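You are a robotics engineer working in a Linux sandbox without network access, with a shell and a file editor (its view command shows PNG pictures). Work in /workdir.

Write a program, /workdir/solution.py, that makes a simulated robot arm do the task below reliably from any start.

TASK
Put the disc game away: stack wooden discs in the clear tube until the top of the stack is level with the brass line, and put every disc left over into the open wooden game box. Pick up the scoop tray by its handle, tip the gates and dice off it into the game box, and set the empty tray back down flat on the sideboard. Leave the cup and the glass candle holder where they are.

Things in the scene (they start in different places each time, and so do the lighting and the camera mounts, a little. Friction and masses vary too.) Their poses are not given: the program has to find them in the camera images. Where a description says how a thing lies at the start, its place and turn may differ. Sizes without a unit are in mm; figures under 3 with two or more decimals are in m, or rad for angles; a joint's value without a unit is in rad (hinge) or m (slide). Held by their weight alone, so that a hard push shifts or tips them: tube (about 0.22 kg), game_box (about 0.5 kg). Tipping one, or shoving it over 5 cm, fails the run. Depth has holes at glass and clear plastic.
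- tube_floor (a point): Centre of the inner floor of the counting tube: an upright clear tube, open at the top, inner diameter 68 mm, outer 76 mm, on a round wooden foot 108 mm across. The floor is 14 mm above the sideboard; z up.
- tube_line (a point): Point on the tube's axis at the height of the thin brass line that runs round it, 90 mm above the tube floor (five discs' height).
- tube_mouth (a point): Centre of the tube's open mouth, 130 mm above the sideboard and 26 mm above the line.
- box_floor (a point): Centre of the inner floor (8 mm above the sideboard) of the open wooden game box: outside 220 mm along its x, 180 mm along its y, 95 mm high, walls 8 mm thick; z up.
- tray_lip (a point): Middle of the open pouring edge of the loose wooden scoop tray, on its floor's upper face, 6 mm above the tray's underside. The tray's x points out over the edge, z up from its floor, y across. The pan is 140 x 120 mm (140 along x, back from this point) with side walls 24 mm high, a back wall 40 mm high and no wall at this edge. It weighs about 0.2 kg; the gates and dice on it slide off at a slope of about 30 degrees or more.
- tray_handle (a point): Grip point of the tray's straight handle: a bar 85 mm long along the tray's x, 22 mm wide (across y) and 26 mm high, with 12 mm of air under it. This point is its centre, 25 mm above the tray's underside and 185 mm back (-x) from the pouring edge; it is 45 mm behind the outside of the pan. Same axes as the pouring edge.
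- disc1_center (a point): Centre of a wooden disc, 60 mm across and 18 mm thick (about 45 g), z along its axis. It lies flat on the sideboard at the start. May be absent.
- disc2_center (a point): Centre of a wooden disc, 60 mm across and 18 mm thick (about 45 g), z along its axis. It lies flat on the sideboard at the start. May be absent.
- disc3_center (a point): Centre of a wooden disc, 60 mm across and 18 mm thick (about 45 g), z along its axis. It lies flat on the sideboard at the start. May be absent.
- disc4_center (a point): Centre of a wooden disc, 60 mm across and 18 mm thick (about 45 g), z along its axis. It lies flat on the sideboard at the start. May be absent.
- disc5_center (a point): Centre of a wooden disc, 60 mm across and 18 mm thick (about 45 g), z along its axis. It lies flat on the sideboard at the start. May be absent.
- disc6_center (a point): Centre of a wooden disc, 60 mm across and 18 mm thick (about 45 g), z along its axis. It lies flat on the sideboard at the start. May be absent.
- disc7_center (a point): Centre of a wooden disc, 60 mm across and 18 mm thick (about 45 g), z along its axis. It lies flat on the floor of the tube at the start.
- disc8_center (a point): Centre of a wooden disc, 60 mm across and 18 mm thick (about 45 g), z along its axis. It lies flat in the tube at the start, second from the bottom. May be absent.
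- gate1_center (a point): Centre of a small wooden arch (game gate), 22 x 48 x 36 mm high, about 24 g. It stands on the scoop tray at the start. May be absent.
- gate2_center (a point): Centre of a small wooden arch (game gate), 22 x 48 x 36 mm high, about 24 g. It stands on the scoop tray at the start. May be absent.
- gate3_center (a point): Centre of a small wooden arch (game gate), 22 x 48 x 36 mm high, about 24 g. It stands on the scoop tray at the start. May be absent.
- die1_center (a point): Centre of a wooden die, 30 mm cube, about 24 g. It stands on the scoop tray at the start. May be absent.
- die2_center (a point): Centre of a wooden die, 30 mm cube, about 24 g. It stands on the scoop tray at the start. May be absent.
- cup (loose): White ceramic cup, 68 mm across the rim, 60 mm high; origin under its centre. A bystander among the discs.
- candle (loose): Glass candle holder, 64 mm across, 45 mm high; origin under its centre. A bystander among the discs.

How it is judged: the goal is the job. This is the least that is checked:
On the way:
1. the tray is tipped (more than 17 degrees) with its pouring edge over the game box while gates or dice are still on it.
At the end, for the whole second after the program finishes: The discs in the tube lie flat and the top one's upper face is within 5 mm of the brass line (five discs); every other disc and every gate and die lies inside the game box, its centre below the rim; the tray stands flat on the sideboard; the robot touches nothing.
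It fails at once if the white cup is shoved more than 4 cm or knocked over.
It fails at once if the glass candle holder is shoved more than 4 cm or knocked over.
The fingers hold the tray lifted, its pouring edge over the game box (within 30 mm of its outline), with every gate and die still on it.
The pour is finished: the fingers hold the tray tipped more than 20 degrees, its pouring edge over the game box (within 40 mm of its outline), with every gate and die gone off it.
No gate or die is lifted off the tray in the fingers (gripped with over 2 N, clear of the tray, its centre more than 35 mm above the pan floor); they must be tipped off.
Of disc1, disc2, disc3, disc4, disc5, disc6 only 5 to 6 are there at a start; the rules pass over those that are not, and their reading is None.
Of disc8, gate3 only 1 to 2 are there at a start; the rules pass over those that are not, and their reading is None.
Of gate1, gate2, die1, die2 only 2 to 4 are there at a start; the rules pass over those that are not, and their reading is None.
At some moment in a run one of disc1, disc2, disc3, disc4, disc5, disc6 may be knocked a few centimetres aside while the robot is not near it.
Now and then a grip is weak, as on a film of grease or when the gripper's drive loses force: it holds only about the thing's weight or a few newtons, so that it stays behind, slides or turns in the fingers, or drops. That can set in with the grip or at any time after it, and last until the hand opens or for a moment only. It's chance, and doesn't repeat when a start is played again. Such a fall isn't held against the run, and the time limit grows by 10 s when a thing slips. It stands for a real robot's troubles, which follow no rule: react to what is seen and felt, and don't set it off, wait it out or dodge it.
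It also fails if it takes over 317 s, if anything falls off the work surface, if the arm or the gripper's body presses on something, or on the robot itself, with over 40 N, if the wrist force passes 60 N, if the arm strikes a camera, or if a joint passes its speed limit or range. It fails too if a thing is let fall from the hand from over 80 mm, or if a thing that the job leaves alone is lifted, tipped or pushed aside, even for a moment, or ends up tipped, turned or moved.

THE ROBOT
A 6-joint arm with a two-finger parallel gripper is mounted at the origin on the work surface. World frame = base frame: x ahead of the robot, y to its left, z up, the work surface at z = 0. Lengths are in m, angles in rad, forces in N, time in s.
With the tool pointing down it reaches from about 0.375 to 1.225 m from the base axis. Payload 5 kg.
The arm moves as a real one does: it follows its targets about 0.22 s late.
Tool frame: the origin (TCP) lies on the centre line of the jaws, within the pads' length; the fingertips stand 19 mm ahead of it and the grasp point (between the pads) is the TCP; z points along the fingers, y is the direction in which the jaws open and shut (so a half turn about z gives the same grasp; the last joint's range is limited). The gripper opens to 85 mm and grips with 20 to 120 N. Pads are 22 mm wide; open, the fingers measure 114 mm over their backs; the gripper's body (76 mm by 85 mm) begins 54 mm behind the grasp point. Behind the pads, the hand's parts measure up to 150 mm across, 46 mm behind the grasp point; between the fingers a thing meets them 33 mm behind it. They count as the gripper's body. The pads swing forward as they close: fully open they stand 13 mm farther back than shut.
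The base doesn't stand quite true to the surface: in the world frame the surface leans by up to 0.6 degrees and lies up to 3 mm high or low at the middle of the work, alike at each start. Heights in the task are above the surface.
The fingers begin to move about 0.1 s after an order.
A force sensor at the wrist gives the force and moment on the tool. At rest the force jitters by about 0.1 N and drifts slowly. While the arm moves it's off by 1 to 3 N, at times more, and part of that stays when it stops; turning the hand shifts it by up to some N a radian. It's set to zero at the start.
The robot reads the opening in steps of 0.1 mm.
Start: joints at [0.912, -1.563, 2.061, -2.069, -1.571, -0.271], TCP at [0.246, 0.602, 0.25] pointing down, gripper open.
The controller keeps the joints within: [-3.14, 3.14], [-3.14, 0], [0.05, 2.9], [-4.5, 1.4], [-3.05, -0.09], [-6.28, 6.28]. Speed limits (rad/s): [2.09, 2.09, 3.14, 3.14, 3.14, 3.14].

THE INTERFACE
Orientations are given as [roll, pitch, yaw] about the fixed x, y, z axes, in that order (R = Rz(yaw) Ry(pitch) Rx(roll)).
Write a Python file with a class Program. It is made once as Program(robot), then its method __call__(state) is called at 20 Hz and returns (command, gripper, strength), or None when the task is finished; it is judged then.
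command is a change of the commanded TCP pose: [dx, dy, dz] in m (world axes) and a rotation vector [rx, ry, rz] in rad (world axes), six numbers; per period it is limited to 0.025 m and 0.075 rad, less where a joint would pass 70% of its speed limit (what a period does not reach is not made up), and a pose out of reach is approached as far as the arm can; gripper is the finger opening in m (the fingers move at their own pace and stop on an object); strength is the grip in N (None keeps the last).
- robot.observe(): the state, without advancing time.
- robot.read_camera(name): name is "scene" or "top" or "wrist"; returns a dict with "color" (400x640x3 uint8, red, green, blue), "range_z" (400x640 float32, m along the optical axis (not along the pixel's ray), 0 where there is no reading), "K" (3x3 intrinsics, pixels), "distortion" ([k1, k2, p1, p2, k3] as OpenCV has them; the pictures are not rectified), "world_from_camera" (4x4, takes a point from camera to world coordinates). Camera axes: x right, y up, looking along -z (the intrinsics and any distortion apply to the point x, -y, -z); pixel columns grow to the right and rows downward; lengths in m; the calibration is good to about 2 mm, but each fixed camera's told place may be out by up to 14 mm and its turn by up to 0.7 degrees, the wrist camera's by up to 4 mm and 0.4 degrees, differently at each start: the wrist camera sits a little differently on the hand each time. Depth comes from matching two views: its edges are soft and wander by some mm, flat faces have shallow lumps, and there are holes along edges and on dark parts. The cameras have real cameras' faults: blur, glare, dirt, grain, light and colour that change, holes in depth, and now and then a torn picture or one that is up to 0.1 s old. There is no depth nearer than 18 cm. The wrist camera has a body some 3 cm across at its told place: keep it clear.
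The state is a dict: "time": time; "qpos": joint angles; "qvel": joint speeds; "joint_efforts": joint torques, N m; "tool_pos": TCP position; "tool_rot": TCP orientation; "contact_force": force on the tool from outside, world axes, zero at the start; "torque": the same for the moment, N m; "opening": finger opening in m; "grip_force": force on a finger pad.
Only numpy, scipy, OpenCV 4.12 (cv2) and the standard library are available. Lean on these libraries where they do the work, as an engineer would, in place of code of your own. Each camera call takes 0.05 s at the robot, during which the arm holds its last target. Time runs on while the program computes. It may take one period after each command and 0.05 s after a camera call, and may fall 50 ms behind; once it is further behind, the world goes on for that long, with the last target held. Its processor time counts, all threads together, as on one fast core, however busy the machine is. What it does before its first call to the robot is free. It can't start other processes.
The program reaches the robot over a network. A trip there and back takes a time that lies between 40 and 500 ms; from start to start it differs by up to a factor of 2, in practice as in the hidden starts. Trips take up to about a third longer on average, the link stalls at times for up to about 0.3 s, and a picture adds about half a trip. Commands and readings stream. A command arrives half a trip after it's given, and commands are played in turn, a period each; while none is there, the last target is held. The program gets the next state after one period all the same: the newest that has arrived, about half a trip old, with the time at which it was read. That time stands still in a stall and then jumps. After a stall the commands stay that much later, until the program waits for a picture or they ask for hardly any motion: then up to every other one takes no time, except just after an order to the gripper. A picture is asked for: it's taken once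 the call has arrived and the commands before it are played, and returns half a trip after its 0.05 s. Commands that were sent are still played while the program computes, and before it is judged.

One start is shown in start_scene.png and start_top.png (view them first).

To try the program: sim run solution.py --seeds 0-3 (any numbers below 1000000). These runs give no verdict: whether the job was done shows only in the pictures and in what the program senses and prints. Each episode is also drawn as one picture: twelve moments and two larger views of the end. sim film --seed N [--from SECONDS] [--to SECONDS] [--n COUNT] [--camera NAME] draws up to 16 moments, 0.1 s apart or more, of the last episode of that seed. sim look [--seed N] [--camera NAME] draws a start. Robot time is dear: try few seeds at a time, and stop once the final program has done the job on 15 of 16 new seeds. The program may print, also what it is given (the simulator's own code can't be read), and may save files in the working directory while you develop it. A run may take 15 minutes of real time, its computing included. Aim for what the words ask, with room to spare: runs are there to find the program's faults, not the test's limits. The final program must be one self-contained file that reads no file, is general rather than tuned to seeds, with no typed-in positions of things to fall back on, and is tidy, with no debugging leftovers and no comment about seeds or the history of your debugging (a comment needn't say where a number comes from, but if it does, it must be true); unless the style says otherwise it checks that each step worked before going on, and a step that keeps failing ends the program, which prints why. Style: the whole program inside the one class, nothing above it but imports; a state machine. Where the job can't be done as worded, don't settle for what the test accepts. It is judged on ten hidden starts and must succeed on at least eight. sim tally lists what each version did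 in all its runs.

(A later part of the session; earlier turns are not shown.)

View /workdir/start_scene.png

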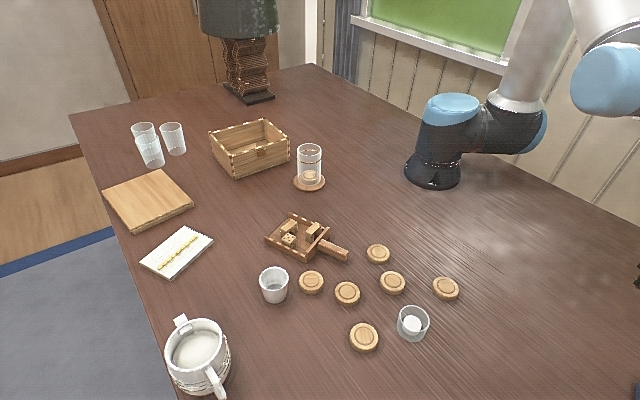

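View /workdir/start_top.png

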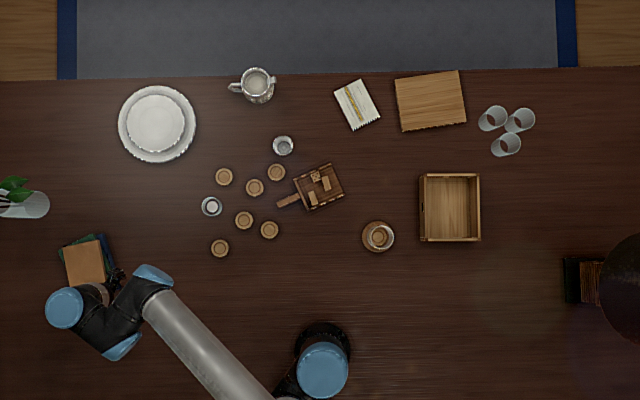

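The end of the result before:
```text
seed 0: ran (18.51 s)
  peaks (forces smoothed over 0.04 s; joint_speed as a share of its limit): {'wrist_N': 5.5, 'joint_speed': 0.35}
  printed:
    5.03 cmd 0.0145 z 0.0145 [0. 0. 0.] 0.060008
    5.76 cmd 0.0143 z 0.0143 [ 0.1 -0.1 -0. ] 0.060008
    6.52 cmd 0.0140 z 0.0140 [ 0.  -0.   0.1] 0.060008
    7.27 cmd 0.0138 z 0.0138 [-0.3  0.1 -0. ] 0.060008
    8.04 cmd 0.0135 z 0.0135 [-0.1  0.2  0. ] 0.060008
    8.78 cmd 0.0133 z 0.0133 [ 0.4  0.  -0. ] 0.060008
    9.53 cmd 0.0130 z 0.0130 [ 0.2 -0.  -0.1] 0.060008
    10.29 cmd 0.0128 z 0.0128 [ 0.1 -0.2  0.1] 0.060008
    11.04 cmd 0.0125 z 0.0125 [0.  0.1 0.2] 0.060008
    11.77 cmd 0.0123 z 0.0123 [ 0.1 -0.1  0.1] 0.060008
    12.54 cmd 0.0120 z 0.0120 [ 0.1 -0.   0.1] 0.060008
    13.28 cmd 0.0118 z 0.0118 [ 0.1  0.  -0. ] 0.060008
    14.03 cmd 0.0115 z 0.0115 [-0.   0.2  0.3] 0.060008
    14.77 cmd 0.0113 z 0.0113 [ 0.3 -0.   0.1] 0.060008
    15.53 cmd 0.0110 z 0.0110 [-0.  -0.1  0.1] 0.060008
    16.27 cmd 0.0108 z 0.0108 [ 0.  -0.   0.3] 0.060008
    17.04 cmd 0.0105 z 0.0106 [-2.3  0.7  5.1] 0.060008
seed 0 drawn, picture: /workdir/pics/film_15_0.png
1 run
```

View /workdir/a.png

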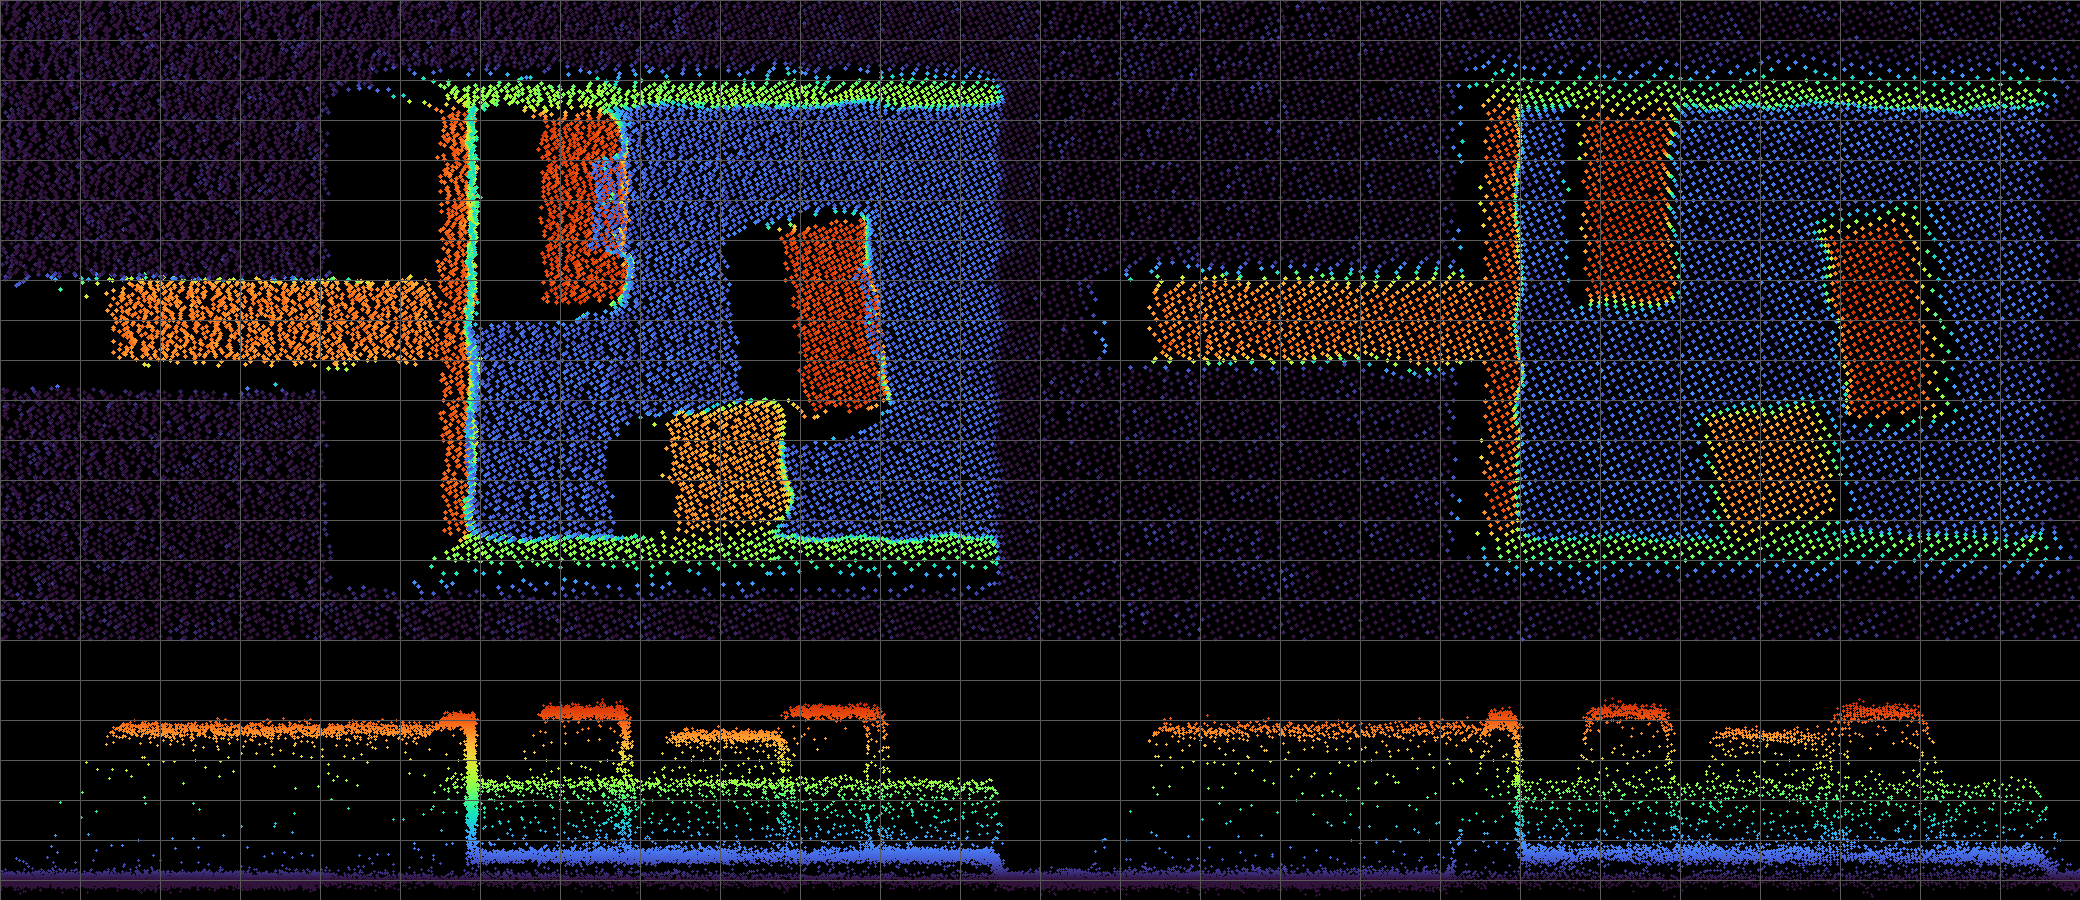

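```bash
cd /workdir; cat > solution.py <<'E'
from collections import Counter
from types import SimpleNamespace

import cv2
import numpy as np
from scipy import ndimage
from scipy.optimize import least_squares
from scipy.spatial.transform import Rotation


class Program:
    """Puts the disc game away, guided by the wrist camera's depth pictures.

    A state machine: each state is a generator method `state_<name>` that yields one
    motion command per period and returns the name of the next state.

        survey -> calibrate -> choose
        choose -> grip_disc -> stack_disc -> check_tube -> choose
                            -> box_disc -> choose
        choose -> grip_tray -> pour -> set_tray -> inspect -> choose
        choose -> done
        a thing lost or not where it should be -> search -> choose
        a step that keeps failing -> failed

    A pose is [x, y, height, yaw, pitch] of the TCP. Heights count from the sideboard;
    yaw points to the camera's side of the hand and positive pitch lowers that side.
    """

    PERIOD = 0.05

    DISC_RADIUS, DISC_THICK = 0.030, 0.018
    TUBE_FLOOR, TUBE_LINE, TUBE_MOUTH = 0.014, 0.104, 0.130
    TUBE_RADIUS, FULL_STACK = 0.038, 5
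    BOX_SIZE, BOX_RIM, BOX_WALL, BOX_FLOOR = (0.220, 0.180), 0.095, 0.008, 0.008
    HANDLE_LENGTH, HANDLE_WIDTH, HANDLE_MIDDLE, HANDLE_TOP = 0.085, 0.022, 0.025, 0.038
    PAN_BACK, PAN_LIP, PAN_HALF, PAN_FLOOR = 0.045, 0.185, 0.060, 0.006

    CAMERA = np.array([0.077, 0.025, 0.124])  # ahead of, left of and above the TCP
    TIP = 0.0145            # fingertips beyond the TCP while they hold a disc
    BITE = 0.007            # how much of a disc's rim the pads cover
    RIM_GAP = 0.0025        # fingertips above the tube's mouth when they let go
    MAX_FALL = 0.076
    DISC_TILT = 0.62
    DISC_OPENING, DISC_GRIP = 0.072, 30.0
    HANDLE_OPENING, HANDLE_GRIP, GENTLE_GRIP = 0.048, 110.0, 25.0
    HANDLE_SHIFT = 0.015    # the handle is held this far towards the pan
    POUR_TILT, POUR_HEIGHT = 0.90, 0.105

    TRAVEL = 0.19
    NEAREST_REACH = 0.39
    ACROSS = -np.pi / 2     # the usual yaw: camera to the robot's right
    SURVEY = [(0.48, y, 0.36, 0.0, 0.0) for y in (0.3, 0.0, -0.3)]
    WIDE_SURVEY = [(0.72, -0.3, 0.40, 0.0, 0.0), (0.72, 0.3, 0.40, 0.0, 0.0),
                   (0.25, 0.5, 0.40, 0.0, 0.0)]

    CELL, MAP_ORIGIN, MAP_SHAPE = 0.004, np.array([0.0, -0.9]), (280, 450)

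    def __init__(self, robot):
        self.robot = robot
        self.state, self.steps = "survey", None
        self.failures = Counter()
        self.now = None                 # latest robot state
        self.pose = self.sent = None    # commanded pose, and the same in the world frame
        self.opening, self.strength = 0.085, self.DISC_GRIP
        self.rays = None
        self.mount = np.zeros(8)        # camera correction: turn, shift, depth and focal scale
        self.surface = np.zeros(3)      # z = surface . (x, y, 1)
        self.views, self.terrain = [], None
        self.tube = self.box = self.tray = self.target = self.grasp = None
        self.discs, self.stack, self.discs_left = [], 0, 0
        self.tray_loaded = True

    def __call__(self, state):
        self.now = state
        if self.pose is None:
            self.pose = np.r_[state["tool_pos"], state["tool_rot"][2], 0.0]
            self.sent = np.array(state["tool_pos"]), Rotation.from_euler("xyz", state["tool_rot"])
        while self.state not in ("done", "failed"):
            self.steps = self.steps or getattr(self, "state_" + self.state)()
            try:
                return next(self.steps), self.opening, self.strength
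            except StopIteration as end:
                self.state, self.steps = end.value, None
            except RuntimeError as why:
                self.report(f"giving up in {self.state}: {why}")
                self.state = "failed"
        return None

    def report(self, text):
        print(f"{self.now['time']:6.1f} s  {text}")

    def setback(self, what, allowed=3):
        """Notes that a step failed, and ends the program if it keeps failing."""
        self.failures[what] += 1
        if self.failures[what] > allowed:
            raise RuntimeError(what)
        self.report(what)

    # ------------------------------------------------------------------ states

    def state_survey(self):
        """Looks the sideboard over and finds the tube."""
        self.views = yield from self.tour(self.SURVEY)
        self.tube = self.find_tube(self.views)
        if self.tube is None:
            self.setback("no tube seen", 2)
            return "survey"
        return "calibrate"

    def state_calibrate(self):
        """Calibrates the camera on the tube's brass line, then maps the scene."""
        poses = []
        for yaw, pitch in ((0.0, 0.0), (self.ACROSS, 0.45), (self.ACROSS, -0.35), (-np.pi, 0.0)):
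            poses.append(np.r_[self.tube + 0.09 * min(pitch, 0) * self.heading(yaw), 0.23, yaw, pitch])
        views = self.views + (yield from self.tour(poses))
        if not self.fit_mount(views):
            self.setback("the camera calibration does not fit", 2)
            return "survey"
        for view in views:
            self.develop(view)
        self.box = self.find_box(views)
        self.map_scene(views, self.views)
        if self.box is None or self.find_tray(views) is None:
            self.setback("no game box or no tray seen", 2)
            return "survey"
        self.discs_left = len(self.discs)
        self.report(f"{self.discs_left} discs on the sideboard")
        return "check_tube"

    def state_check_tube(self):
        """Measures where the tube stands and how many discs lie in it."""
        yaw = self.nearest_turn(self.ACROSS, np.pi)
        view = yield from self.look(np.r_[self.tube - 0.045 * self.heading(yaw), 0.21, yaw, 0.0])
        ring = self.fit_ring(view, self.tube)
        stack = None if ring is None else self.count_stack(view, ring.centre)
        if stack is None:
            self.setback("no flat stack seen in the tube", 4)
            return "check_tube"
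        if stack > self.FULL_STACK:
            raise RuntimeError("the tube is overfull")
        expected, self.stack, self.tube = self.stack, stack, ring.centre
        self.report(f"{stack} in the tube")
        if stack < expected:
            self.discs_left += expected - stack
            self.setback("a disc missed the tube")
            return "search"
        return "choose"

    def state_choose(self):
        """Decides what to do next."""
        yield from ()
        if self.discs:
            plans = [(disc, self.plan_grasp(disc)) for disc in self.discs]
            self.target, self.grasp = max(plans, key=lambda plan: plan[1].merit)
            return "grip_disc"
        if self.stack < self.FULL_STACK:
            self.setback("no disc left to fill the tube", 1)
            return "search"
        if self.tray_loaded:
            return "grip_tray"
        if self.discs_left > 0:
            raise RuntimeError("a disc is missing")
        self.report("the game is put away")
        return "done"

    def state_search(self):
        """Maps the scene afresh, looking farther afield if a disc is not accounted for."""
        self.opening = 0.085
        yield from self.rise()
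        views = yield from self.tour(self.SURVEY)
        self.map_scene(views, views)
        if len(self.discs) < self.discs_left:
            views += yield from self.tour(self.WIDE_SURVEY)
            self.map_scene(views, views)
        return "check_tube"

    def state_grip_disc(self):
        """Takes a close look at the chosen disc, grips the top of its rim and lifts it."""
        self.opening, self.strength = self.DISC_OPENING, self.DISC_GRIP
        disc, yaw = self.target, self.grasp.pose[3]
        hover = disc.top[2] + 0.105
        yield from self.travel(np.r_[disc.top[:2], max(hover, self.TRAVEL), yaw, 0.0])
        yield from self.move(np.r_[disc.top[:2], hover, yaw, 0.0])
        view = yield from self.photograph()
        seen = [d for d in self.find_discs(view) if self.is_loose(d)]
        nearest = min(seen, key=lambda d: self.apart(d.top, disc.top), default=None)
        others = [d for d in self.discs if d is not disc]
        if nearest is None or self.apart(nearest.top, disc.top) > 0.07 or any(
                self.apart(nearest.top, d.top) < 0.02 for d in others):
            self.setback("a disc is not where it was")
            return "search"
        self.discs = others + [nearest]
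        grasp = self.plan_grasp(nearest, view)
        if self.apart(nearest.top, disc.top) > 0.012 or abs(grasp.pose[3] - yaw) > 0.4:
            self.setback("a disc needs another approach", 8)
            self.target, self.grasp = nearest, grasp
            yield from self.rise()
            return "grip_disc"
        if grasp.clearance < 0.002:
            self.setback("no room for the fingers beside a disc")
            return "search"

        self.grasp = grasp
        yield from self.move(np.r_[grasp.pose[:2], hover, grasp.pose[3:]])
        yield from self.move(grasp.pose + [0, 0, 0.02, 0, 0], speed=0.2)
        if not (yield from self.move(grasp.pose, speed=0.05, until=self.bump(8.0))):
            self.setback("the fingers met something on the way down")
            return "search"
        yield from self.settle()
        yield from self.set_fingers(0.0)
        if self.holds_disc():
            yield from self.move(grasp.pose + [0, 0, 0.02, 0, 0], speed=0.1)
            yield from self.rise()
        if not self.holds_disc():
            self.setback("a disc stayed behind", 4)
            return "search"
        self.discs = others
        return "stack_disc" if self.stack < self.FULL_STACK else "box_disc"

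    def state_stack_disc(self):
        """Dips the disc into the tube as far as the fingers allow and lets it go."""
        yaw, tilt = self.pose[3], self.grasp.tilt
        sag = self.DISC_THICK / 2 - self.BITE
        spot = self.tube - sag * np.sin(tilt) * self.heading(yaw)
        release = np.r_[spot, self.TUBE_MOUTH + self.RIM_GAP + self.TIP, yaw, 0.0]
        above = release + [0, 0, self.overhang(tilt) + 0.003, 0, 0]
        if not (yield from self.carry(np.r_[spot, self.TRAVEL, yaw, 0.0])):
            return "search"
        yield from self.move(above, speed=0.12)
        yield from self.settle()
        if not (yield from self.move(release, speed=0.03, until=self.bump(5.0))):
            self.setback("a disc caught on the tube's mouth")
            return "return_disc"
        yield from self.settle()
        yield from self.set_fingers(self.DISC_OPENING)
        self.stack += 1
        self.discs_left -= 1
        yield from self.rise()
        return "check_tube"

    def state_return_disc(self):
        """Lays the disc back where it came from, to be gripped anew."""
        yield from self.rise()
        pose = self.grasp.pose
        if (yield from self.carry(np.r_[pose[:2], self.TRAVEL, pose[3:]])):
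            yield from self.move(pose + [0, 0, 0.012, 0, 0], speed=0.15)
            yield from self.settle()
            yield from self.set_fingers(self.DISC_OPENING)
        return "search"

    def state_box_disc(self):
        """Sets the disc down on the lowest free place in the game box."""
        yaw = self.nearest_turn(self.box.yaw + np.pi / 2, np.pi)
        ahead = self.heading(yaw)
        lookout = np.r_[self.box.centre - self.CAMERA[0] * ahead, self.TRAVEL + 0.02, yaw, 0.0]
        if not (yield from self.carry(lookout)):
            return "search"
        view = yield from self.photograph()
        spot, level = self.free_place(view, yaw)
        yield from self.move(np.r_[spot, self.TRAVEL, yaw, 0.0])
        low = np.r_[spot, level + 0.004 + self.overhang(0.0) + self.TIP, yaw, 0.0]
        yield from self.move(low + [0, 0, 0.015, 0, 0], speed=0.2)
        yield from self.move(low, speed=0.05, until=self.bump(6.0))
        yield from self.settle()
        yield from self.set_fingers(self.DISC_OPENING)
        self.discs_left -= 1
        yield from self.rise()
        view = yield from self.look(lookout)
        if not any(self.apart(d.top, spot) < 0.02 and d.top[2] > level + 0.01 for d in self.find_discs(view)):
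            self.setback("a disc is not where it was put in the box")
            return "search"
        self.report("a disc is in the box")
        return "choose"

    def state_grip_tray(self):
        """Grips the tray's handle and checks that the tray comes up with it."""
        self.opening, self.strength = self.HANDLE_OPENING, self.HANDLE_GRIP
        yaw = self.nearest_turn(self.tray.yaw, 2 * np.pi)
        view = yield from self.look(np.r_[self.tray.handle - 0.03 * self.heading(yaw), self.TRAVEL, yaw, 0.0])
        if not self.refine_tray(view):
            self.setback("the tray's handle is not where it was")
            return "search"
        yaw = self.nearest_turn(self.tray.yaw, 2 * np.pi)
        pose = np.r_[self.tray.handle + self.HANDLE_SHIFT * self.heading(yaw), self.HANDLE_MIDDLE, yaw, 0.0]
        self.grasp = SimpleNamespace(pose=pose)
        yield from self.move(np.r_[pose[:2], self.TRAVEL, pose[3:]])
        yield from self.move(pose + [0, 0, 0.035, 0, 0], speed=0.2)
        if not (yield from self.move(pose, speed=0.06, until=self.bump(8.0))):
            self.setback("the fingers met something on the way down")
            return "search"
        yield from self.settle()
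        yield from self.set_fingers(0.0)
        yield from self.move(pose + [0, 0, 0.015, 0, 0], speed=0.06)
        yield from self.settle()
        if not self.holds_tray():
            self.setback("the tray stayed behind")
            return "set_tray"
        return "pour"

    def state_pour(self):
        """Carries the tray to the game box and tips it about its pouring edge."""
        yaw = self.nearest_turn(self.box.yaw + np.pi / 2, np.pi)
        lip = self.box.centre - 0.025 * self.heading(yaw)
        carry_height = self.TUBE_MOUTH + 0.018 + self.PAN_FLOOR

        def tipped(angle):
            height = np.interp(angle, [0.05, 0.45], [carry_height, self.POUR_HEIGHT])
            arm = [self.PAN_LIP - self.HANDLE_SHIFT, 0.0, self.PAN_FLOOR - self.HANDLE_MIDDLE]
            return np.r_[np.r_[lip, height] - self.attitude(yaw, angle).apply(arm), yaw, angle]

        level = tipped(0.0)
        yield from self.move(np.r_[self.pose[:2], level[2], self.pose[3], 0.0], speed=0.2)
        yield from self.move(level, speed=0.25)
        yield from self.follow(lambda s: tipped(s * self.POUR_TILT), 3.0)
        yield from self.wait(1.0)
        yield from self.follow(lambda s: tipped((1 - s) * self.POUR_TILT), 1.8)
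        yield from self.move(np.r_[self.grasp.pose[:2], level[2], self.grasp.pose[3:]], speed=0.25)
        return "set_tray"

    def state_set_tray(self):
        """Sets the tray down where it stood and lets go."""
        pose = self.grasp.pose
        yield from self.move(pose + [0, 0, 0.015, 0, 0], speed=0.15)
        self.strength = self.GENTLE_GRIP
        yield from self.settle()
        yield from self.move(pose + [0, 0, 0.001, 0, 0], speed=0.02, until=self.bump(6.0))
        yield from self.settle()
        yield from self.set_fingers(self.HANDLE_OPENING)
        yield from self.rise()
        return "inspect"

    def state_inspect(self):
        """Checks that the tray stands flat and empty, then goes over the whole scene."""
        yaw = self.pose[3]
        view = yield from self.look(np.r_[self.tray.handle + 0.02 * self.heading(yaw), self.TRAVEL + 0.02, yaw, 0.0])
        if self.find_tray([view]) is None or not self.refine_tray(view):
            self.setback("the tray does not stand flat")
            return "search"
        self.tray_loaded = self.pan_is_loaded(view)
        if self.tray_loaded:
            self.setback("there are still things on the tray")
            return "grip_tray"
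        self.report("the tray is empty and stands flat")
        return "search"

    # ------------------------------------------------------------------ motion

    @staticmethod
    def heading(yaw):
        return np.array([np.cos(yaw), np.sin(yaw)])

    @staticmethod
    def attitude(yaw, pitch):
        """Turns the hand's own ahead, left and up into world directions."""
        return Rotation.from_euler("ZY", [yaw, pitch])

    @staticmethod
    def apart(a, b):
        return np.linalg.norm(a[..., :2] - b[..., :2], axis=-1)

    def nearest_turn(self, yaw, period):
        """The yaw, give or take whole periods, that is nearest the usual one."""
        return yaw + period * np.round((self.ACROSS - yaw) / period)

    def command(self, pose):
        """The command that takes the target from the last pose to this one."""
        position = pose[:3] + [0, 0, self.surface @ [pose[0], pose[1], 1]]
        rotation = Rotation.from_euler("xyz", [np.pi, pose[4], pose[3]])
        step = np.r_[position - self.sent[0], (rotation * self.sent[1].inv()).as_rotvec()]
        self.pose, self.sent = pose, (position, rotation)
        return step

    def follow(self, path, duration, until=None):
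        """Eases along path(0..1); returns False if `until` cut that short."""
        count = int(np.ceil(max(duration, 0.25) / self.PERIOD))
        for phase in np.arange(1, count + 1) / count:
            if until and until():
                return False
            yield self.command(path(phase ** 2 * (3 - 2 * phase)))
        return True

    def duration(self, length, goal, speed):
        """Time for an eased move that peaks at `speed` and at 1.1 rad/s."""
        return 1.5 * max(length / speed, np.linalg.norm(goal[3:] - self.pose[3:]) / 1.1,
                         0.7 * np.sqrt(length) * 1.5)

    def move(self, goal, speed=0.3, until=None):
        start, goal = self.pose, np.array(goal)
        duration = self.duration(np.linalg.norm(goal[:3] - start[:3]), goal, speed)
        return (yield from self.follow(lambda s: start + s * (goal - start), duration, until))

    def rise(self):
        if self.pose[2] < self.TRAVEL:
            yield from self.move(np.r_[self.pose[:2], self.TRAVEL, self.pose[3:]])

    def travel(self, goal, shun=None, until=None):
        """Moves on a bow that stays within reach and off the map cells marked in `shun`."""
        start, goal = self.pose, np.array(goal)
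        chord = goal - start
        side = np.r_[-chord[1], chord[0], 0, 0, 0]

        def bow(bend):
            return lambda s: start + s * chord + 4 * s * (1 - s) * bend * side

        def rate(bend):
            points = bow(bend)(np.linspace(0, 1, 41)[:, None])[:, :3]
            length = np.linalg.norm(np.diff(points, axis=0), axis=1).sum()
            too_near = np.clip(self.NEAREST_REACH - np.hypot(*points[:, :2].T), 0, None).max()
            exposure = 0.0 if shun is None else shun[self.cells(points)].mean()
            return length * (1 + 8 * exposure) + 100 * too_near, length, bend

        _, length, bend = min(rate(bend) for bend in np.linspace(-0.5, 0.5, 21))
        duration = self.duration(length * (1 + abs(bend)), goal, 0.38)
        return (yield from self.follow(bow(bend), duration, until))

    def carry(self, goal):
        """Carries a disc, by choice over bare sideboard; returns whether it is still held."""
        shun = ndimage.distance_transform_edt(self.terrain < 0.022) * self.CELL < self.DISC_RADIUS
        yield from self.travel(goal, shun, until=lambda: not self.holds_disc())
        yield from self.settle()
        if not self.holds_disc():
            self.setback("a disc slipped out of the fingers", 4)
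            return False
        return True

    def wait(self, seconds):
        for _ in range(round(seconds / self.PERIOD)):
            yield np.zeros(6)

    def settle(self):
        """Waits until the arm has reached its target and rests there."""
        for _ in range(round(4.0 / self.PERIOD)):
            turn = Rotation.from_euler("xyz", self.now["tool_rot"]) * self.sent[1].inv()
            if (np.linalg.norm(self.now["tool_pos"] - self.sent[0]) < 0.0004
                    and turn.magnitude() < 0.002 and np.abs(self.now["qvel"]).max() < 0.015):
                return
            yield np.zeros(6)
        self.setback("the arm does not reach its target")
        self.sent = np.array(self.now["tool_pos"]), Rotation.from_euler("xyz", self.now["tool_rot"])

    def bump(self, limit):
        """A test for the wrist force having changed by more than `limit` from now."""
        before = np.array(self.now["contact_force"])
        return lambda: np.linalg.norm(self.now["contact_force"] - before) > limit

    def set_fingers(self, opening):
        """Orders an opening and waits until the fingers have moved and come to rest."""
        self.opening, before = opening, self.now["opening"]
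        last, since = before, self.now["time"]
        for _ in range(round(3.0 / self.PERIOD)):
            yield np.zeros(6)
            if abs(self.now["opening"] - last) > 0.0003:
                last, since = self.now["opening"], self.now["time"]
            elif abs(last - before) > 0.002 and self.now["time"] - since > 0.15:
                return

    def holds_disc(self):
        return abs(self.now["opening"] - 2 * self.DISC_RADIUS) < 0.005

    def holds_tray(self):
        return abs(self.now["opening"] - self.HANDLE_WIDTH) < 0.004

    # ------------------------------------------------------------------ grasp planning

    def overhang(self, tilt):
        """How far a disc held at this tilt hangs below the fingertips."""
        return (self.DISC_THICK - self.BITE) * np.cos(tilt) + self.DISC_RADIUS * abs(np.sin(tilt))

    def hand_points(self):
        """Points on the open hand and its camera: ahead of, left of and above the TCP."""
        pad = self.DISC_OPENING / 2
        slices = [(-0.011, 0.011, pad, pad + 0.010), (0.005, 0.011, pad, pad + 0.015),
                  (0.022, 0.018, pad, pad + 0.024), (0.040, 0.020, 0.0, 0.075),
                  (0.054, 0.038, 0.0, 0.043), (0.075, 0.020, 0.0, 0.075), (0.090, 0.038, 0.0, 0.043),
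                  (0.125, 0.040, 0.0, 0.043), (0.160, 0.050, 0.0, 0.050), (0.200, 0.055, 0.0, 0.055)]
        points = [(x, side * y, up) for up, half, inner, outer in slices for side in (-1, 1)
                  for x in np.linspace(-half, half, 3) for y in np.linspace(inner, outer, 4)]
        points += [self.CAMERA + [x, y, -0.02] for x in (-0.02, 0, 0.02) for y in (-0.03, 0, 0.02)]
        return np.array(points)

    def plan_grasp(self, disc, view=None):
        """Picks the yaw with most room round the hand.

        The fingers do not fit into the tube, so over a low stack a flat disc would fall too
        far. Such a disc is gripped with the hand leaning back: with the hand upright again
        it hangs aslant and its low edge reaches farther down the tube.
        """
        heights = self.terrain.copy()
        for other in self.discs:
            if other is not disc:
                under = self.circle(other.top, self.DISC_RADIUS + 0.002)
                heights[under] = np.maximum(heights[under], other.top[2])
        if view is not None:
            heights = np.fmax(heights, self.height_map([view]))
        heights[self.circle(disc.top, self.DISC_RADIUS + 0.008) & (heights < disc.top[2] + 0.014)] = 0.0
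        levels = np.array([0.005, 0.008, 0.014, 0.021, 0.03, 0.04, 0.05, 0.065, 0.08, 0.1, 0.12, 0.14, 0.19])
        room = np.array([cv2.distanceTransform(np.uint8(heights < level), cv2.DIST_L2, 5)
                         for level in levels]) * self.CELL
        hand = self.hand_points()

        def clearance(position, yaw, pitch):
            points = position + self.attitude(yaw, pitch).apply(hand)
            level = np.clip(np.searchsorted(levels, points[:, 2] - 0.002) - 1, 0, None)
            return room[(level, *self.cells(points))].min() - self.CELL / 2

        stack_top = self.TUBE_FLOOR + self.stack * self.DISC_THICK
        flat_fall = self.TUBE_MOUTH + self.RIM_GAP - self.overhang(0.0) - stack_top
        tilt = self.DISC_TILT if flat_fall > self.MAX_FALL else 0.0
        yaws = self.ACROSS + np.radians(np.arange(-180, 180, 7.5))
        if disc.normal[2] < np.cos(0.1):
            downhill = np.arctan2(disc.normal[1], disc.normal[0])
            yaws = [self.nearest_turn(downhill + turn, 2 * np.pi) for turn in (0, np.pi)]
        plans = []
        for yaw in yaws:
            slope = np.arcsin(disc.normal[:2] @ self.heading(yaw)) if len(yaws) == 2 else 0.0
            pitch = slope - tilt
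            up = self.attitude(yaw, pitch).apply([0, 0, 1])
            position = disc.top - self.BITE * disc.normal + self.TIP * up
            gap = min(clearance(position, yaw, pitch), clearance(disc.top + [0, 0, 0.105], yaw, 0.0))
            cramped = np.hypot(*(position + 0.28 * up)[:2]) < self.NEAREST_REACH
            effort = abs(yaw - self.ACROSS) + (0.0 if view is None else 3 * abs(yaw - self.pose[3]))
            plans.append(SimpleNamespace(pose=np.r_[position, yaw, pitch], tilt=tilt, clearance=gap,
                                         merit=min(gap, 0.022) - 0.003 * effort - cramped))
        return max(plans, key=lambda plan: plan.merit)

    def free_place(self, view, yaw):
        """The lowest place in the box that the hand can reach, and its level."""
        places = []
        for along in (0.035, -0.035, 0.0):
            spot = self.box.centre + along * self.heading(yaw)
            x, y, h = self.in_frame(view.points, spot, yaw).T
            under = (np.hypot(x, y) < 0.032) | ((abs(x) < 0.014) & (abs(y) < 0.052))
            level = np.percentile(h[under], 98) if under.sum() > 100 else 0.06
            places.append((round((level - self.BOX_FLOOR) / 0.012), len(places), spot, level))
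        return min(places)[2:]

    # ------------------------------------------------------------------ pictures and maps

    def photograph(self):
        yield from self.settle()
        yield from self.wait(0.1)
        shot = self.robot.read_camera("wrist")
        depth = shot["range_z"]
        if self.rays is None:
            pixels = np.float32(np.indices(depth.shape)[::-1].reshape(2, -1).T)
            flat = cv2.undistortPoints(pixels[:, None], shot["K"], shot["distortion"])[:, 0]
            self.rays = np.float32(np.c_[flat * [1, -1], -np.ones(len(flat))]).reshape(*depth.shape, 3)
        view = SimpleNamespace(local=self.rays * np.where(depth > 0, depth, np.nan)[..., None],
                               told=shot["world_from_camera"], focal=shot["K"][0, 0])
        return self.develop(view)

    def look(self, pose):
        yield from self.travel(pose)
        return (yield from self.photograph())

    def tour(self, poses):
        """Pictures from all these poses, beginning at the nearer end."""
        if self.apart(np.array(poses[-1]), self.pose) < self.apart(np.array(poses[0]), self.pose) - 0.1:
            poses = poses[::-1]
        views = []
        for pose in poses:
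            views.append((yield from self.look(pose)))
        return views

    @staticmethod
    def to_world(local, told, mount):
        scale = (1 + mount[6]) * np.array([1 + mount[7], 1 + mount[7], 1])
        linear = told[:3, :3] @ Rotation.from_rotvec(mount[:3]).as_matrix() * scale
        shift = told[:3, :3] @ mount[3:6] + told[:3, 3]
        return local @ linear.T.astype(local.dtype) + shift.astype(local.dtype)

    def develop(self, view):
        """Gives each pixel its x, y and its height over the sideboard as this view sees it."""
        cloud = self.to_world(view.local, view.told, self.mount)
        sample = cloud[::5, ::5].reshape(-1, 3)
        design, plane = np.c_[sample[:, :2], np.ones(len(sample))], self.surface
        for tolerance in (0.012, 0.006, 0.003, 0.003):
            bare = np.abs(sample[:, 2] - design @ plane) < tolerance
            if bare.sum() > 200:
                plane = np.linalg.lstsq(design[bare], sample[bare, 2], rcond=None)[0]
        cloud[..., 2] -= cloud[..., :2] @ plane[:2] + plane[2]
        view.cloud, view.valid = cloud, np.isfinite(cloud[..., 2])
        view.points = cloud[view.valid]
        view.bare = view.local[::5, ::5].reshape(-1, 3)[bare]
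        return view

    def cells(self, points):
        index = np.round((points[..., :2] - self.MAP_ORIGIN) / self.CELL).astype(int)
        return tuple(np.clip(index[..., k], 0, self.MAP_SHAPE[k] - 1) for k in (0, 1))

    def place_of(self, cell):
        return self.MAP_ORIGIN + self.CELL * np.asarray(cell, float)

    def circle(self, centre, radius):
        rows, columns = np.ogrid[:self.MAP_SHAPE[0], :self.MAP_SHAPE[1]]
        row, column = (centre[:2] - self.MAP_ORIGIN) / self.CELL
        return np.hypot(rows - row, columns - column) * self.CELL < radius

    def in_frame(self, points, origin, yaw):
        c, s = self.heading(yaw)
        return np.c_[(points[:, :2] - origin) @ [[c, -s], [s, c]], points[:, 2:]]

    def band_map(self, views, low, high):
        """The map cells in which some view saw a point between these heights."""
        marks = np.zeros(self.MAP_SHAPE, np.float32)
        for view in views:
            marks[self.cells(view.points[(view.points[:, 2] > low) & (view.points[:, 2] < high)])] = 1
        return marks

    def height_map(self, views):
        """The highest point seen in each map cell, NaN where none was."""
        heights = np.full(self.MAP_SHAPE, -1.0, np.float32)
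        for view in views:
            smooth = cv2.medianBlur(np.nan_to_num(view.cloud[..., 2], nan=-1.0), 3)[view.valid]
            np.maximum.at(heights, self.cells(view.points), np.minimum(smooth, view.points[:, 2]))
        return np.where(heights < -0.5, np.nan, heights)

    def map_scene(self, views, overviews):
        """Finds the loose discs and the tray, and maps everything but the discs as obstacles."""
        self.discs = []
        for disc in sorted((d for view in overviews for d in self.find_discs(view)), key=lambda d: d.range):
            if self.is_loose(disc) and all(self.apart(disc.top, d.top) > 0.03 for d in self.discs):
                self.discs.append(disc)
        self.find_tray(views)
        heights = self.height_map(views)
        unseen = np.isnan(heights)
        heights[unseen] = 0.0
        heights[ndimage.binary_opening(unseen, np.ones((2, 2)))] = 0.048   # glass gives no depth
        heights[ndimage.binary_opening(unseen, np.ones((20, 20)))] = 0.2
        for disc in self.discs:
            own = self.circle(disc.top, self.DISC_RADIUS + 0.010)
            heights[own & (unseen | (heights < disc.top[2] + 0.014))] = 0.0
        heights[self.circle(self.tube, self.TUBE_RADIUS + 0.002)] = self.TUBE_MOUTH
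        self.terrain = heights

    # ------------------------------------------------------------------ recognition

    def fit_ring(self, view, guess):
        """Fits the brass line, the only part of the tube's wall that gives depth."""
        level = np.abs(view.cloud[..., 2] - self.TUBE_LINE) < 0.006
        points, local, centre = view.cloud[level][:, :2], view.local[level], np.array(guess, float)
        for inside, outside in ((0.012, 0.012), (0.002, 0.004), (0.0015, 0.002)):
            miss = self.apart(points, centre) - self.TUBE_RADIUS
            near = (miss > -inside) & (miss < outside)
            if near.sum() < 20:
                return None
            if inside > 0.01:
                steps = np.arange(-0.009, 0.0091, 0.001)
                tries = centre + np.stack(np.meshgrid(steps, steps), -1).reshape(-1, 1, 2)
                miss = self.apart(points[near], tries) - self.TUBE_RADIUS
                votes = (np.abs(miss) < 0.0012).sum(1) - ((miss > 0.002) & (miss < 0.008)).sum(1)
                votes -= 3 * ((miss > -0.003) & (miss < -0.0015)).sum(1)
                centre = tries[np.argmax(votes), 0]
            else:
                centre = least_squares(lambda c: self.apart(points[near], c) - self.TUBE_RADIUS,
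                                       centre, loss="soft_l1", f_scale=0.0005).x
        offsets = points[near] - centre
        sectors = np.unique(np.floor(np.arctan2(offsets[:, 1], offsets[:, 0]) / np.pi * 8))
        return SimpleNamespace(centre=centre, local=local[near]) if len(sectors) >= 7 else None

    def find_tube(self, views):
        """Looks for a thin ring at the line's height with a low foot and nothing else round it."""
        radius = np.hypot(*np.mgrid[-15:16, -15:16]) * self.CELL

        def share(low, high, inner, outer):
            kernel = np.float32((radius >= inner) & (radius < outer))
            return cv2.filter2D(self.band_map(views, low, high), -1, kernel / kernel.sum())

        score = (share(self.TUBE_LINE - 0.005, self.TUBE_LINE + 0.006, 0.035, 0.042)
                 + share(0.008, 0.017, 0.042, 0.052)
                 - share(0.065, 0.3, 0.0, 0.026) - share(0.065, 0.3, 0.048, 0.058))
        guess = self.place_of(np.unravel_index(np.argmax(score), score.shape))
        rings = [ring.centre for ring in (self.fit_ring(view, guess) for view in views) if ring]
        return np.median(rings, axis=0) if rings else None

    def fit_mount(self, views):
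        """Corrects the camera so that all views agree on the sideboard and the brass line."""
        rings = [self.fit_ring(view, self.tube) for view in views]
        if sum(ring is not None for ring in rings[-4:]) < 3:
            return False
        spread = np.array([0.007] * 3 + [0.004] * 3 + [0.003] * 2)

        def misfit(x):
            mount, surface, tube = np.split(x, [8, 11])
            parts = [0.002 * mount / spread]
            for view, ring in zip(views, rings):
                bare = self.to_world(np.float64(view.bare[::7]), view.told, mount)
                parts.append(0.5 * (bare[:, 2] - bare[:, :2] @ surface[:2] - surface[2]))
                if ring:
                    line = self.to_world(np.float64(ring.local), view.told, mount)
                    parts.append(self.apart(line, tube) - self.TUBE_RADIUS)
            return 1000 * np.concatenate(parts)

        fit = least_squares(misfit, np.r_[self.mount, self.surface, self.tube], loss="soft_l1", x_scale=0.001)
        if np.sqrt(np.mean(fit.fun ** 2)) > 1.2 or np.any(np.abs(fit.x[:8]) > 3 * spread):
            return False
        self.mount, self.surface, self.tube = np.split(fit.x, [8, 11])
        return True

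    def count_stack(self, view, centre):
        """The number of discs in the tube, or None if the top one is not seen to lie flat."""
        heights = view.points[self.apart(view.points, centre) < 0.022, 2]
        if len(heights) < 60:
            return None
        low, middle, high = np.percentile(heights, [10, 50, 90])
        count = round(float(middle - self.TUBE_FLOOR) / self.DISC_THICK)
        level = abs(middle - self.TUBE_FLOOR - count * self.DISC_THICK) < 0.004
        return count if level and high - low < 0.006 else None

    def find_box(self, views):
        """Looks for a closed rim of the box's height and size."""
        rim = self.band_map(views, self.BOX_RIM - 0.006, self.BOX_RIM + 0.004) > 0
        labels, count = ndimage.label(ndimage.binary_dilation(rim, iterations=2))
        for label in range(1, count + 1):
            cells = np.float32(np.argwhere(rim & (labels == label)))
            centre, size, angle = cv2.minAreaRect(cells)
            if np.allclose(np.sort(size)[::-1] * self.CELL, self.BOX_SIZE, atol=0.018):
                yaw = np.radians(angle) + (np.pi / 2 if size[0] < size[1] else 0.0)
                return SimpleNamespace(centre=self.place_of(centre), yaw=yaw)
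        return None

    def is_loose(self, disc):
        """Whether the disc lies outside both the tube and the box."""
        inside = np.abs(self.in_frame(disc.top[None], self.box.centre, self.box.yaw)[0, :2])
        boxed = np.all(inside < np.array(self.BOX_SIZE) / 2 - self.BOX_WALL) and disc.top[2] < self.BOX_RIM
        return not boxed and self.apart(disc.top, self.tube) > 0.012

    def find_discs(self, view):
        """Finds raised, smooth patches of about a disc's size and keeps the round ones."""
        known = np.float32(view.valid)
        weight = cv2.GaussianBlur(known, (0, 0), 1.0)
        height = cv2.GaussianBlur(np.nan_to_num(view.cloud[..., 2]), (0, 0), 1.0) / np.maximum(weight, 1e-3)
        pixel = cv2.medianBlur(np.nan_to_num(-view.local[..., 2]), 3) / view.focal
        smooth = (weight > 0.6) & (height > 0.011) & (np.hypot(*np.gradient(height)) < 0.9 * pixel)
        inset = cv2.distanceTransform(np.uint8(smooth), cv2.DIST_L2, 5) * pixel
        peaks = (inset == cv2.dilate(inset, np.ones((13, 13)))) & (inset > 0.013) & (inset < 0.034) & view.valid
        discs = []
        for row, column in sorted(np.argwhere(peaks), key=lambda peak: -inset[tuple(peak)]):
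            seed = view.cloud[row, column]
            if any(self.apart(seed, d.top) < self.DISC_RADIUS for d in discs):
                continue
            reach = int(0.065 / pixel[row, column])
            window = np.s_[max(row - reach, 0):row + reach, max(column - reach, 0):column + reach]
            disc = self.fit_disc(view.cloud[window], seed, pixel[row, column])
            if disc:
                disc.range = np.linalg.norm(view.local[row, column])
                discs.append(disc)
        return discs

    def fit_disc(self, cloud, seed, pixel):
        """Fits a plane round the seed and a circle to its edge; None unless that is a disc's."""
        face = cloud[np.linalg.norm(cloud - seed, axis=-1) < 0.016]
        for _ in range(2):
            if len(face) < 20:
                return None
            origin = face.mean(0)
            axes = np.linalg.svd(face - origin, full_matrices=False)[2]
            axes *= np.sign(axes[2, 2])
            local = (cloud - origin) @ axes.T
            on_face = np.abs(local[..., 2]) < 0.003
            face = cloud[on_face & (np.hypot(local[..., 0], local[..., 1]) < 0.026)]
        below = local[..., 2] < -0.004
        edge = local[on_face & (cv2.dilate(np.uint8(below), np.ones((3, 3))) > 0)
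                     | below & (cv2.dilate(np.uint8(on_face), np.ones((3, 3))) > 0)][:, :2]
        centre, radius = np.zeros(2), self.DISC_RADIUS
        for tolerance in (0.014, 0.006, 0.003):
            rim = edge[np.abs(self.apart(edge, centre) - radius) < tolerance]
            if len(rim) < 20:
                return None
            fit = least_squares(lambda c: self.apart(rim, c) - c[2], np.r_[centre, radius],
                                loss="soft_l1", f_scale=0.001)
            centre, radius = fit.x[:2], fit.x[2]
        sectors = np.unique(np.floor(np.arctan2(*(rim - centre).T) / np.pi * 12))
        inner = self.apart(local, centre) < 0.024
        if (abs(radius - self.DISC_RADIUS) > 0.002 + 0.5 * pixel or len(sectors) < 17
                or on_face[inner].mean() < 0.85 or axes[2, 2] < 0.75):
            return None
        normal = axes[2] if axes[2, 2] < np.cos(0.1) else np.array([0.0, 0.0, 1.0])
        return SimpleNamespace(top=np.float64(origin + centre @ axes[:2]), normal=np.float64(normal))

    def find_tray(self, views):
        """Matches the outline of handle and walls at every turn; keeps and returns the match."""
        maps = [self.band_map(views, *band) for band in ((0.033, 0.044), (0.018, 0.028), (-0.01, 0.003))]
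        grid = np.mgrid[-48:49, -48:49].reshape(2, -1).T * self.CELL
        best = (0.75, None, None)
        for yaw in np.radians(np.arange(0, 360, 5)):
            x, y = self.in_frame(grid, np.zeros(2), yaw).T.reshape(2, 97, 97)
            y = np.abs(y)
            along_handle = np.abs(x) < self.HANDLE_LENGTH / 2 - 0.005
            handle = along_handle & (y < 0.009)
            back = (np.abs(x - self.PAN_BACK - 0.004) < 0.003) & (y < 0.05)
            sides = (x > self.PAN_BACK) & (x < self.PAN_LIP) & (np.abs(y - self.PAN_HALF + 0.003) < 0.003)
            bare = along_handle & (y > 0.016) & (y < 0.03)
            kernels = (handle / handle.sum() + back / back.sum(), sides / sides.sum(), bare / bare.sum())
            score = sum(cv2.filter2D(m, -1, np.float32(k), borderType=cv2.BORDER_CONSTANT)
                        for m, k in zip(maps, kernels)) / 4
            if score.max() > best[0]:
                best = (score.max(), np.unravel_index(np.argmax(score), score.shape), yaw)
        if best[1] is None:
            return None
        self.tray = SimpleNamespace(handle=self.place_of(best[1]), yaw=best[2])
        return self.tray

    def refine_tray(self, view):
        """Fits the handle's top face in a close view; returns whether it is there, and level."""
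        points = view.points[np.abs(view.points[:, 2] - self.HANDLE_TOP) < 0.004]
        handle, yaw = self.tray.handle, self.tray.yaw
        for _ in range(3):
            x, y, h = self.in_frame(points, handle, yaw).T
            bar = (x > -0.06) & (x < 0.032) & (np.abs(y) < 0.022)
            if bar.sum() < 200:
                return False
            slope, offset = np.polyfit(x[bar], y[bar], 1)
            shift = np.percentile(x[bar], 2) + self.HANDLE_LENGTH / 2 - 0.002
            handle = handle + shift * self.heading(yaw) + offset * self.heading(yaw + np.pi / 2)
            yaw += np.arctan(slope)
        width = np.sqrt(12) * y[bar].std()
        if abs(width - self.HANDLE_WIDTH) > 0.005 or abs(np.polyfit(x[bar], h[bar], 1)[0]) > 0.03:
            return False
        self.tray = SimpleNamespace(handle=handle, yaw=yaw)
        return True

    def pan_is_loaded(self, view):
        x, y, h = self.in_frame(view.points, self.tray.handle, self.tray.yaw).T
        pan = (x > self.PAN_BACK + 0.015) & (x < self.PAN_LIP) & (np.abs(y) < self.PAN_HALF - 0.012)
        return np.mean(h[pan] > self.PAN_FLOOR + 0.014) > 0.015
E
cat > dbg.txt <<'E'


import pickle, os, time
Sol = Program
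class Program(Sol):
    def __init__(s, robot):
        s.shots=[]; s.log=[]; s.last=None
        s.tag=len(os.listdir('/workdir/r')); os.mkdir('/workdir/r/%d'%s.tag); print('TAG',s.tag)
        class R:
            def read_camera(_,n):
                f=robot.read_camera(n)
                pickle.dump(dict(f,state=s.state,pose=s.pose,t=s.now['time'],mount=s.mount,surface=s.surface),open('/workdir/r/%d/f%03d.pk'%(s.tag,len(s.shots)),'wb')); s.shots.append(1)
                return f
            def observe(_): return robot.observe()
        super().__init__(R())
    def __call__(s, st):
        s.log.append(dict(st,state=s.state,pose=s.pose))
        c=super().__call__(st)
        if s.state!=s.last or c is None:
            if s.last=='calibrate': print('   mount',(s.mount*1e3).round(1),'surf',(s.surface*1e3).round(2),'z(.4,0)=%.2f'%(s.surface@[400,0,1000]),'tube',s.tube.round(4),s.box,s.tray)
            if s.state in('stack_disc','box_disc'): print('   %.1f'%st['time'],s.state,s.grasp.pose.round(3),'clr %.3f'%s.grasp.clearance,'open',round(st['opening'],4),'tube',s.tube.round(4))
            s.last=s.state
            pickle.dump(s.log,open('/workdir/r/%d/log.pk'%s.tag,'wb'))
        return c
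#EXTRA
E
mkdir -p r; cat > go.sh <<'E'
cd /workdir; cat solution.py dbg.txt $2 > dev.py; sim run dev.py --seeds $1
E
cat > t.py <<'E'
from u import *
from solution import *
import time
def mk(p,f):
    class R:
        def read_camera(s,n): return f
    p.robot=R(); p.settle=lambda:iter(()); 
    g=p.photograph()
    try:
        while 1: next(g)
    except StopIteration as e: return e.value
if __name__=='__main__':
    o,log=pickle.load(open('d/w0.pk','rb'))
    p=Program(None)
    def T(n,f):
        t=time.process_time();r=f();print(n,'%.2fs'%(time.process_time()-t),r if n!='v' else '');return r
    V=T('v',lambda:[mk(p,f) for f in o])
    p.tube=T('tube',lambda:p.find_tube(V[:3]))
    T('mount',lambda:p.fit_mount(V[:8]));print(p.mount*1e3,p.surface*1e3,p.tube)
    for v in V:p.develop(v)
    p.box=T('box',lambda:p.find_box(V))
    T('map',lambda:p.map_scene(V[:8],V[:3]));print(p.tray)
    T('ref',lambda:p.refine_tray(V[3]));print(p.tray,p.pan_is_loaded(V[3]))
    for v in V:
        ds=p.find_discs(v);print(p.count_stack(v,p.tube),sorted([tuple((d.top*1e3).round(1).tolist()) for d in ds]))
    p.pose=np.zeros(5)
    for p.stack in (1,2):
      for d in p.discs: T('plan',lambda:p.plan_grasp(d))
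    cv2.imwrite('a.png',cv2.resize(cv2.applyColorMap(np.uint8(np.clip(p.terrain/.13,0,1)**.6*255),cv2.COLORMAP_TURBO)[::-1,::-1],None,fx=4,fy=4,interpolation=0))
E
python3 t.py
```

View /workdir/a.png

```text
v 1.04s 
tube 0.11s [ 0.42931242 -0.16514725]
mount 0.35s True
[ 2.26521422 -7.38412096  3.04979742 -2.29800889  1.23440374 -2.48957573
  0.23170799  2.78948583] [ 6.72497532 -3.06841548 -7.00588207] [ 0.43093969 -0.16573469]
box 0.02s None
Traceback (most recent call last):
  File "/workdir/t.py", line 22, in <module>
    T('map',lambda:p.map_scene(V[:8],V[:3]));print(p.tray)
    ~^^^^^^^^^^^^^^^^^^^^^^^^^^^^^^^^^^^^^^^
  File "/workdir/t.py", line 16, in T
    t=time.process_time();r=f();print(n,'%.2fs'%(time.process_time()-t),r if n!='v' else '');return r
                            ~^^
  File "/workdir/t.py", line 22, in <lambda>
    T('map',lambda:p.map_scene(V[:8],V[:3]));print(p.tray)
                   ~~~~~~~~~~~^^^^^^^^^^^^^
  File "/workdir/solution.py", line 622, in map_scene
    if self.is_loose(disc) and all(self.apart(disc.top, d.top) > 0.03 for d in self.discs):
       ~~~~~~~~~~~~~^^^^^^
  File "/workdir/solution.py", line 724, in is_loose
    inside = np.abs(self.in_frame(disc.top[None], self.box.centre, self.box.yaw)[0, :2])
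                                                  ^^^^^^^^^^^^^^^
AttributeError: 'NoneType' object has no attribute 'centre'
```

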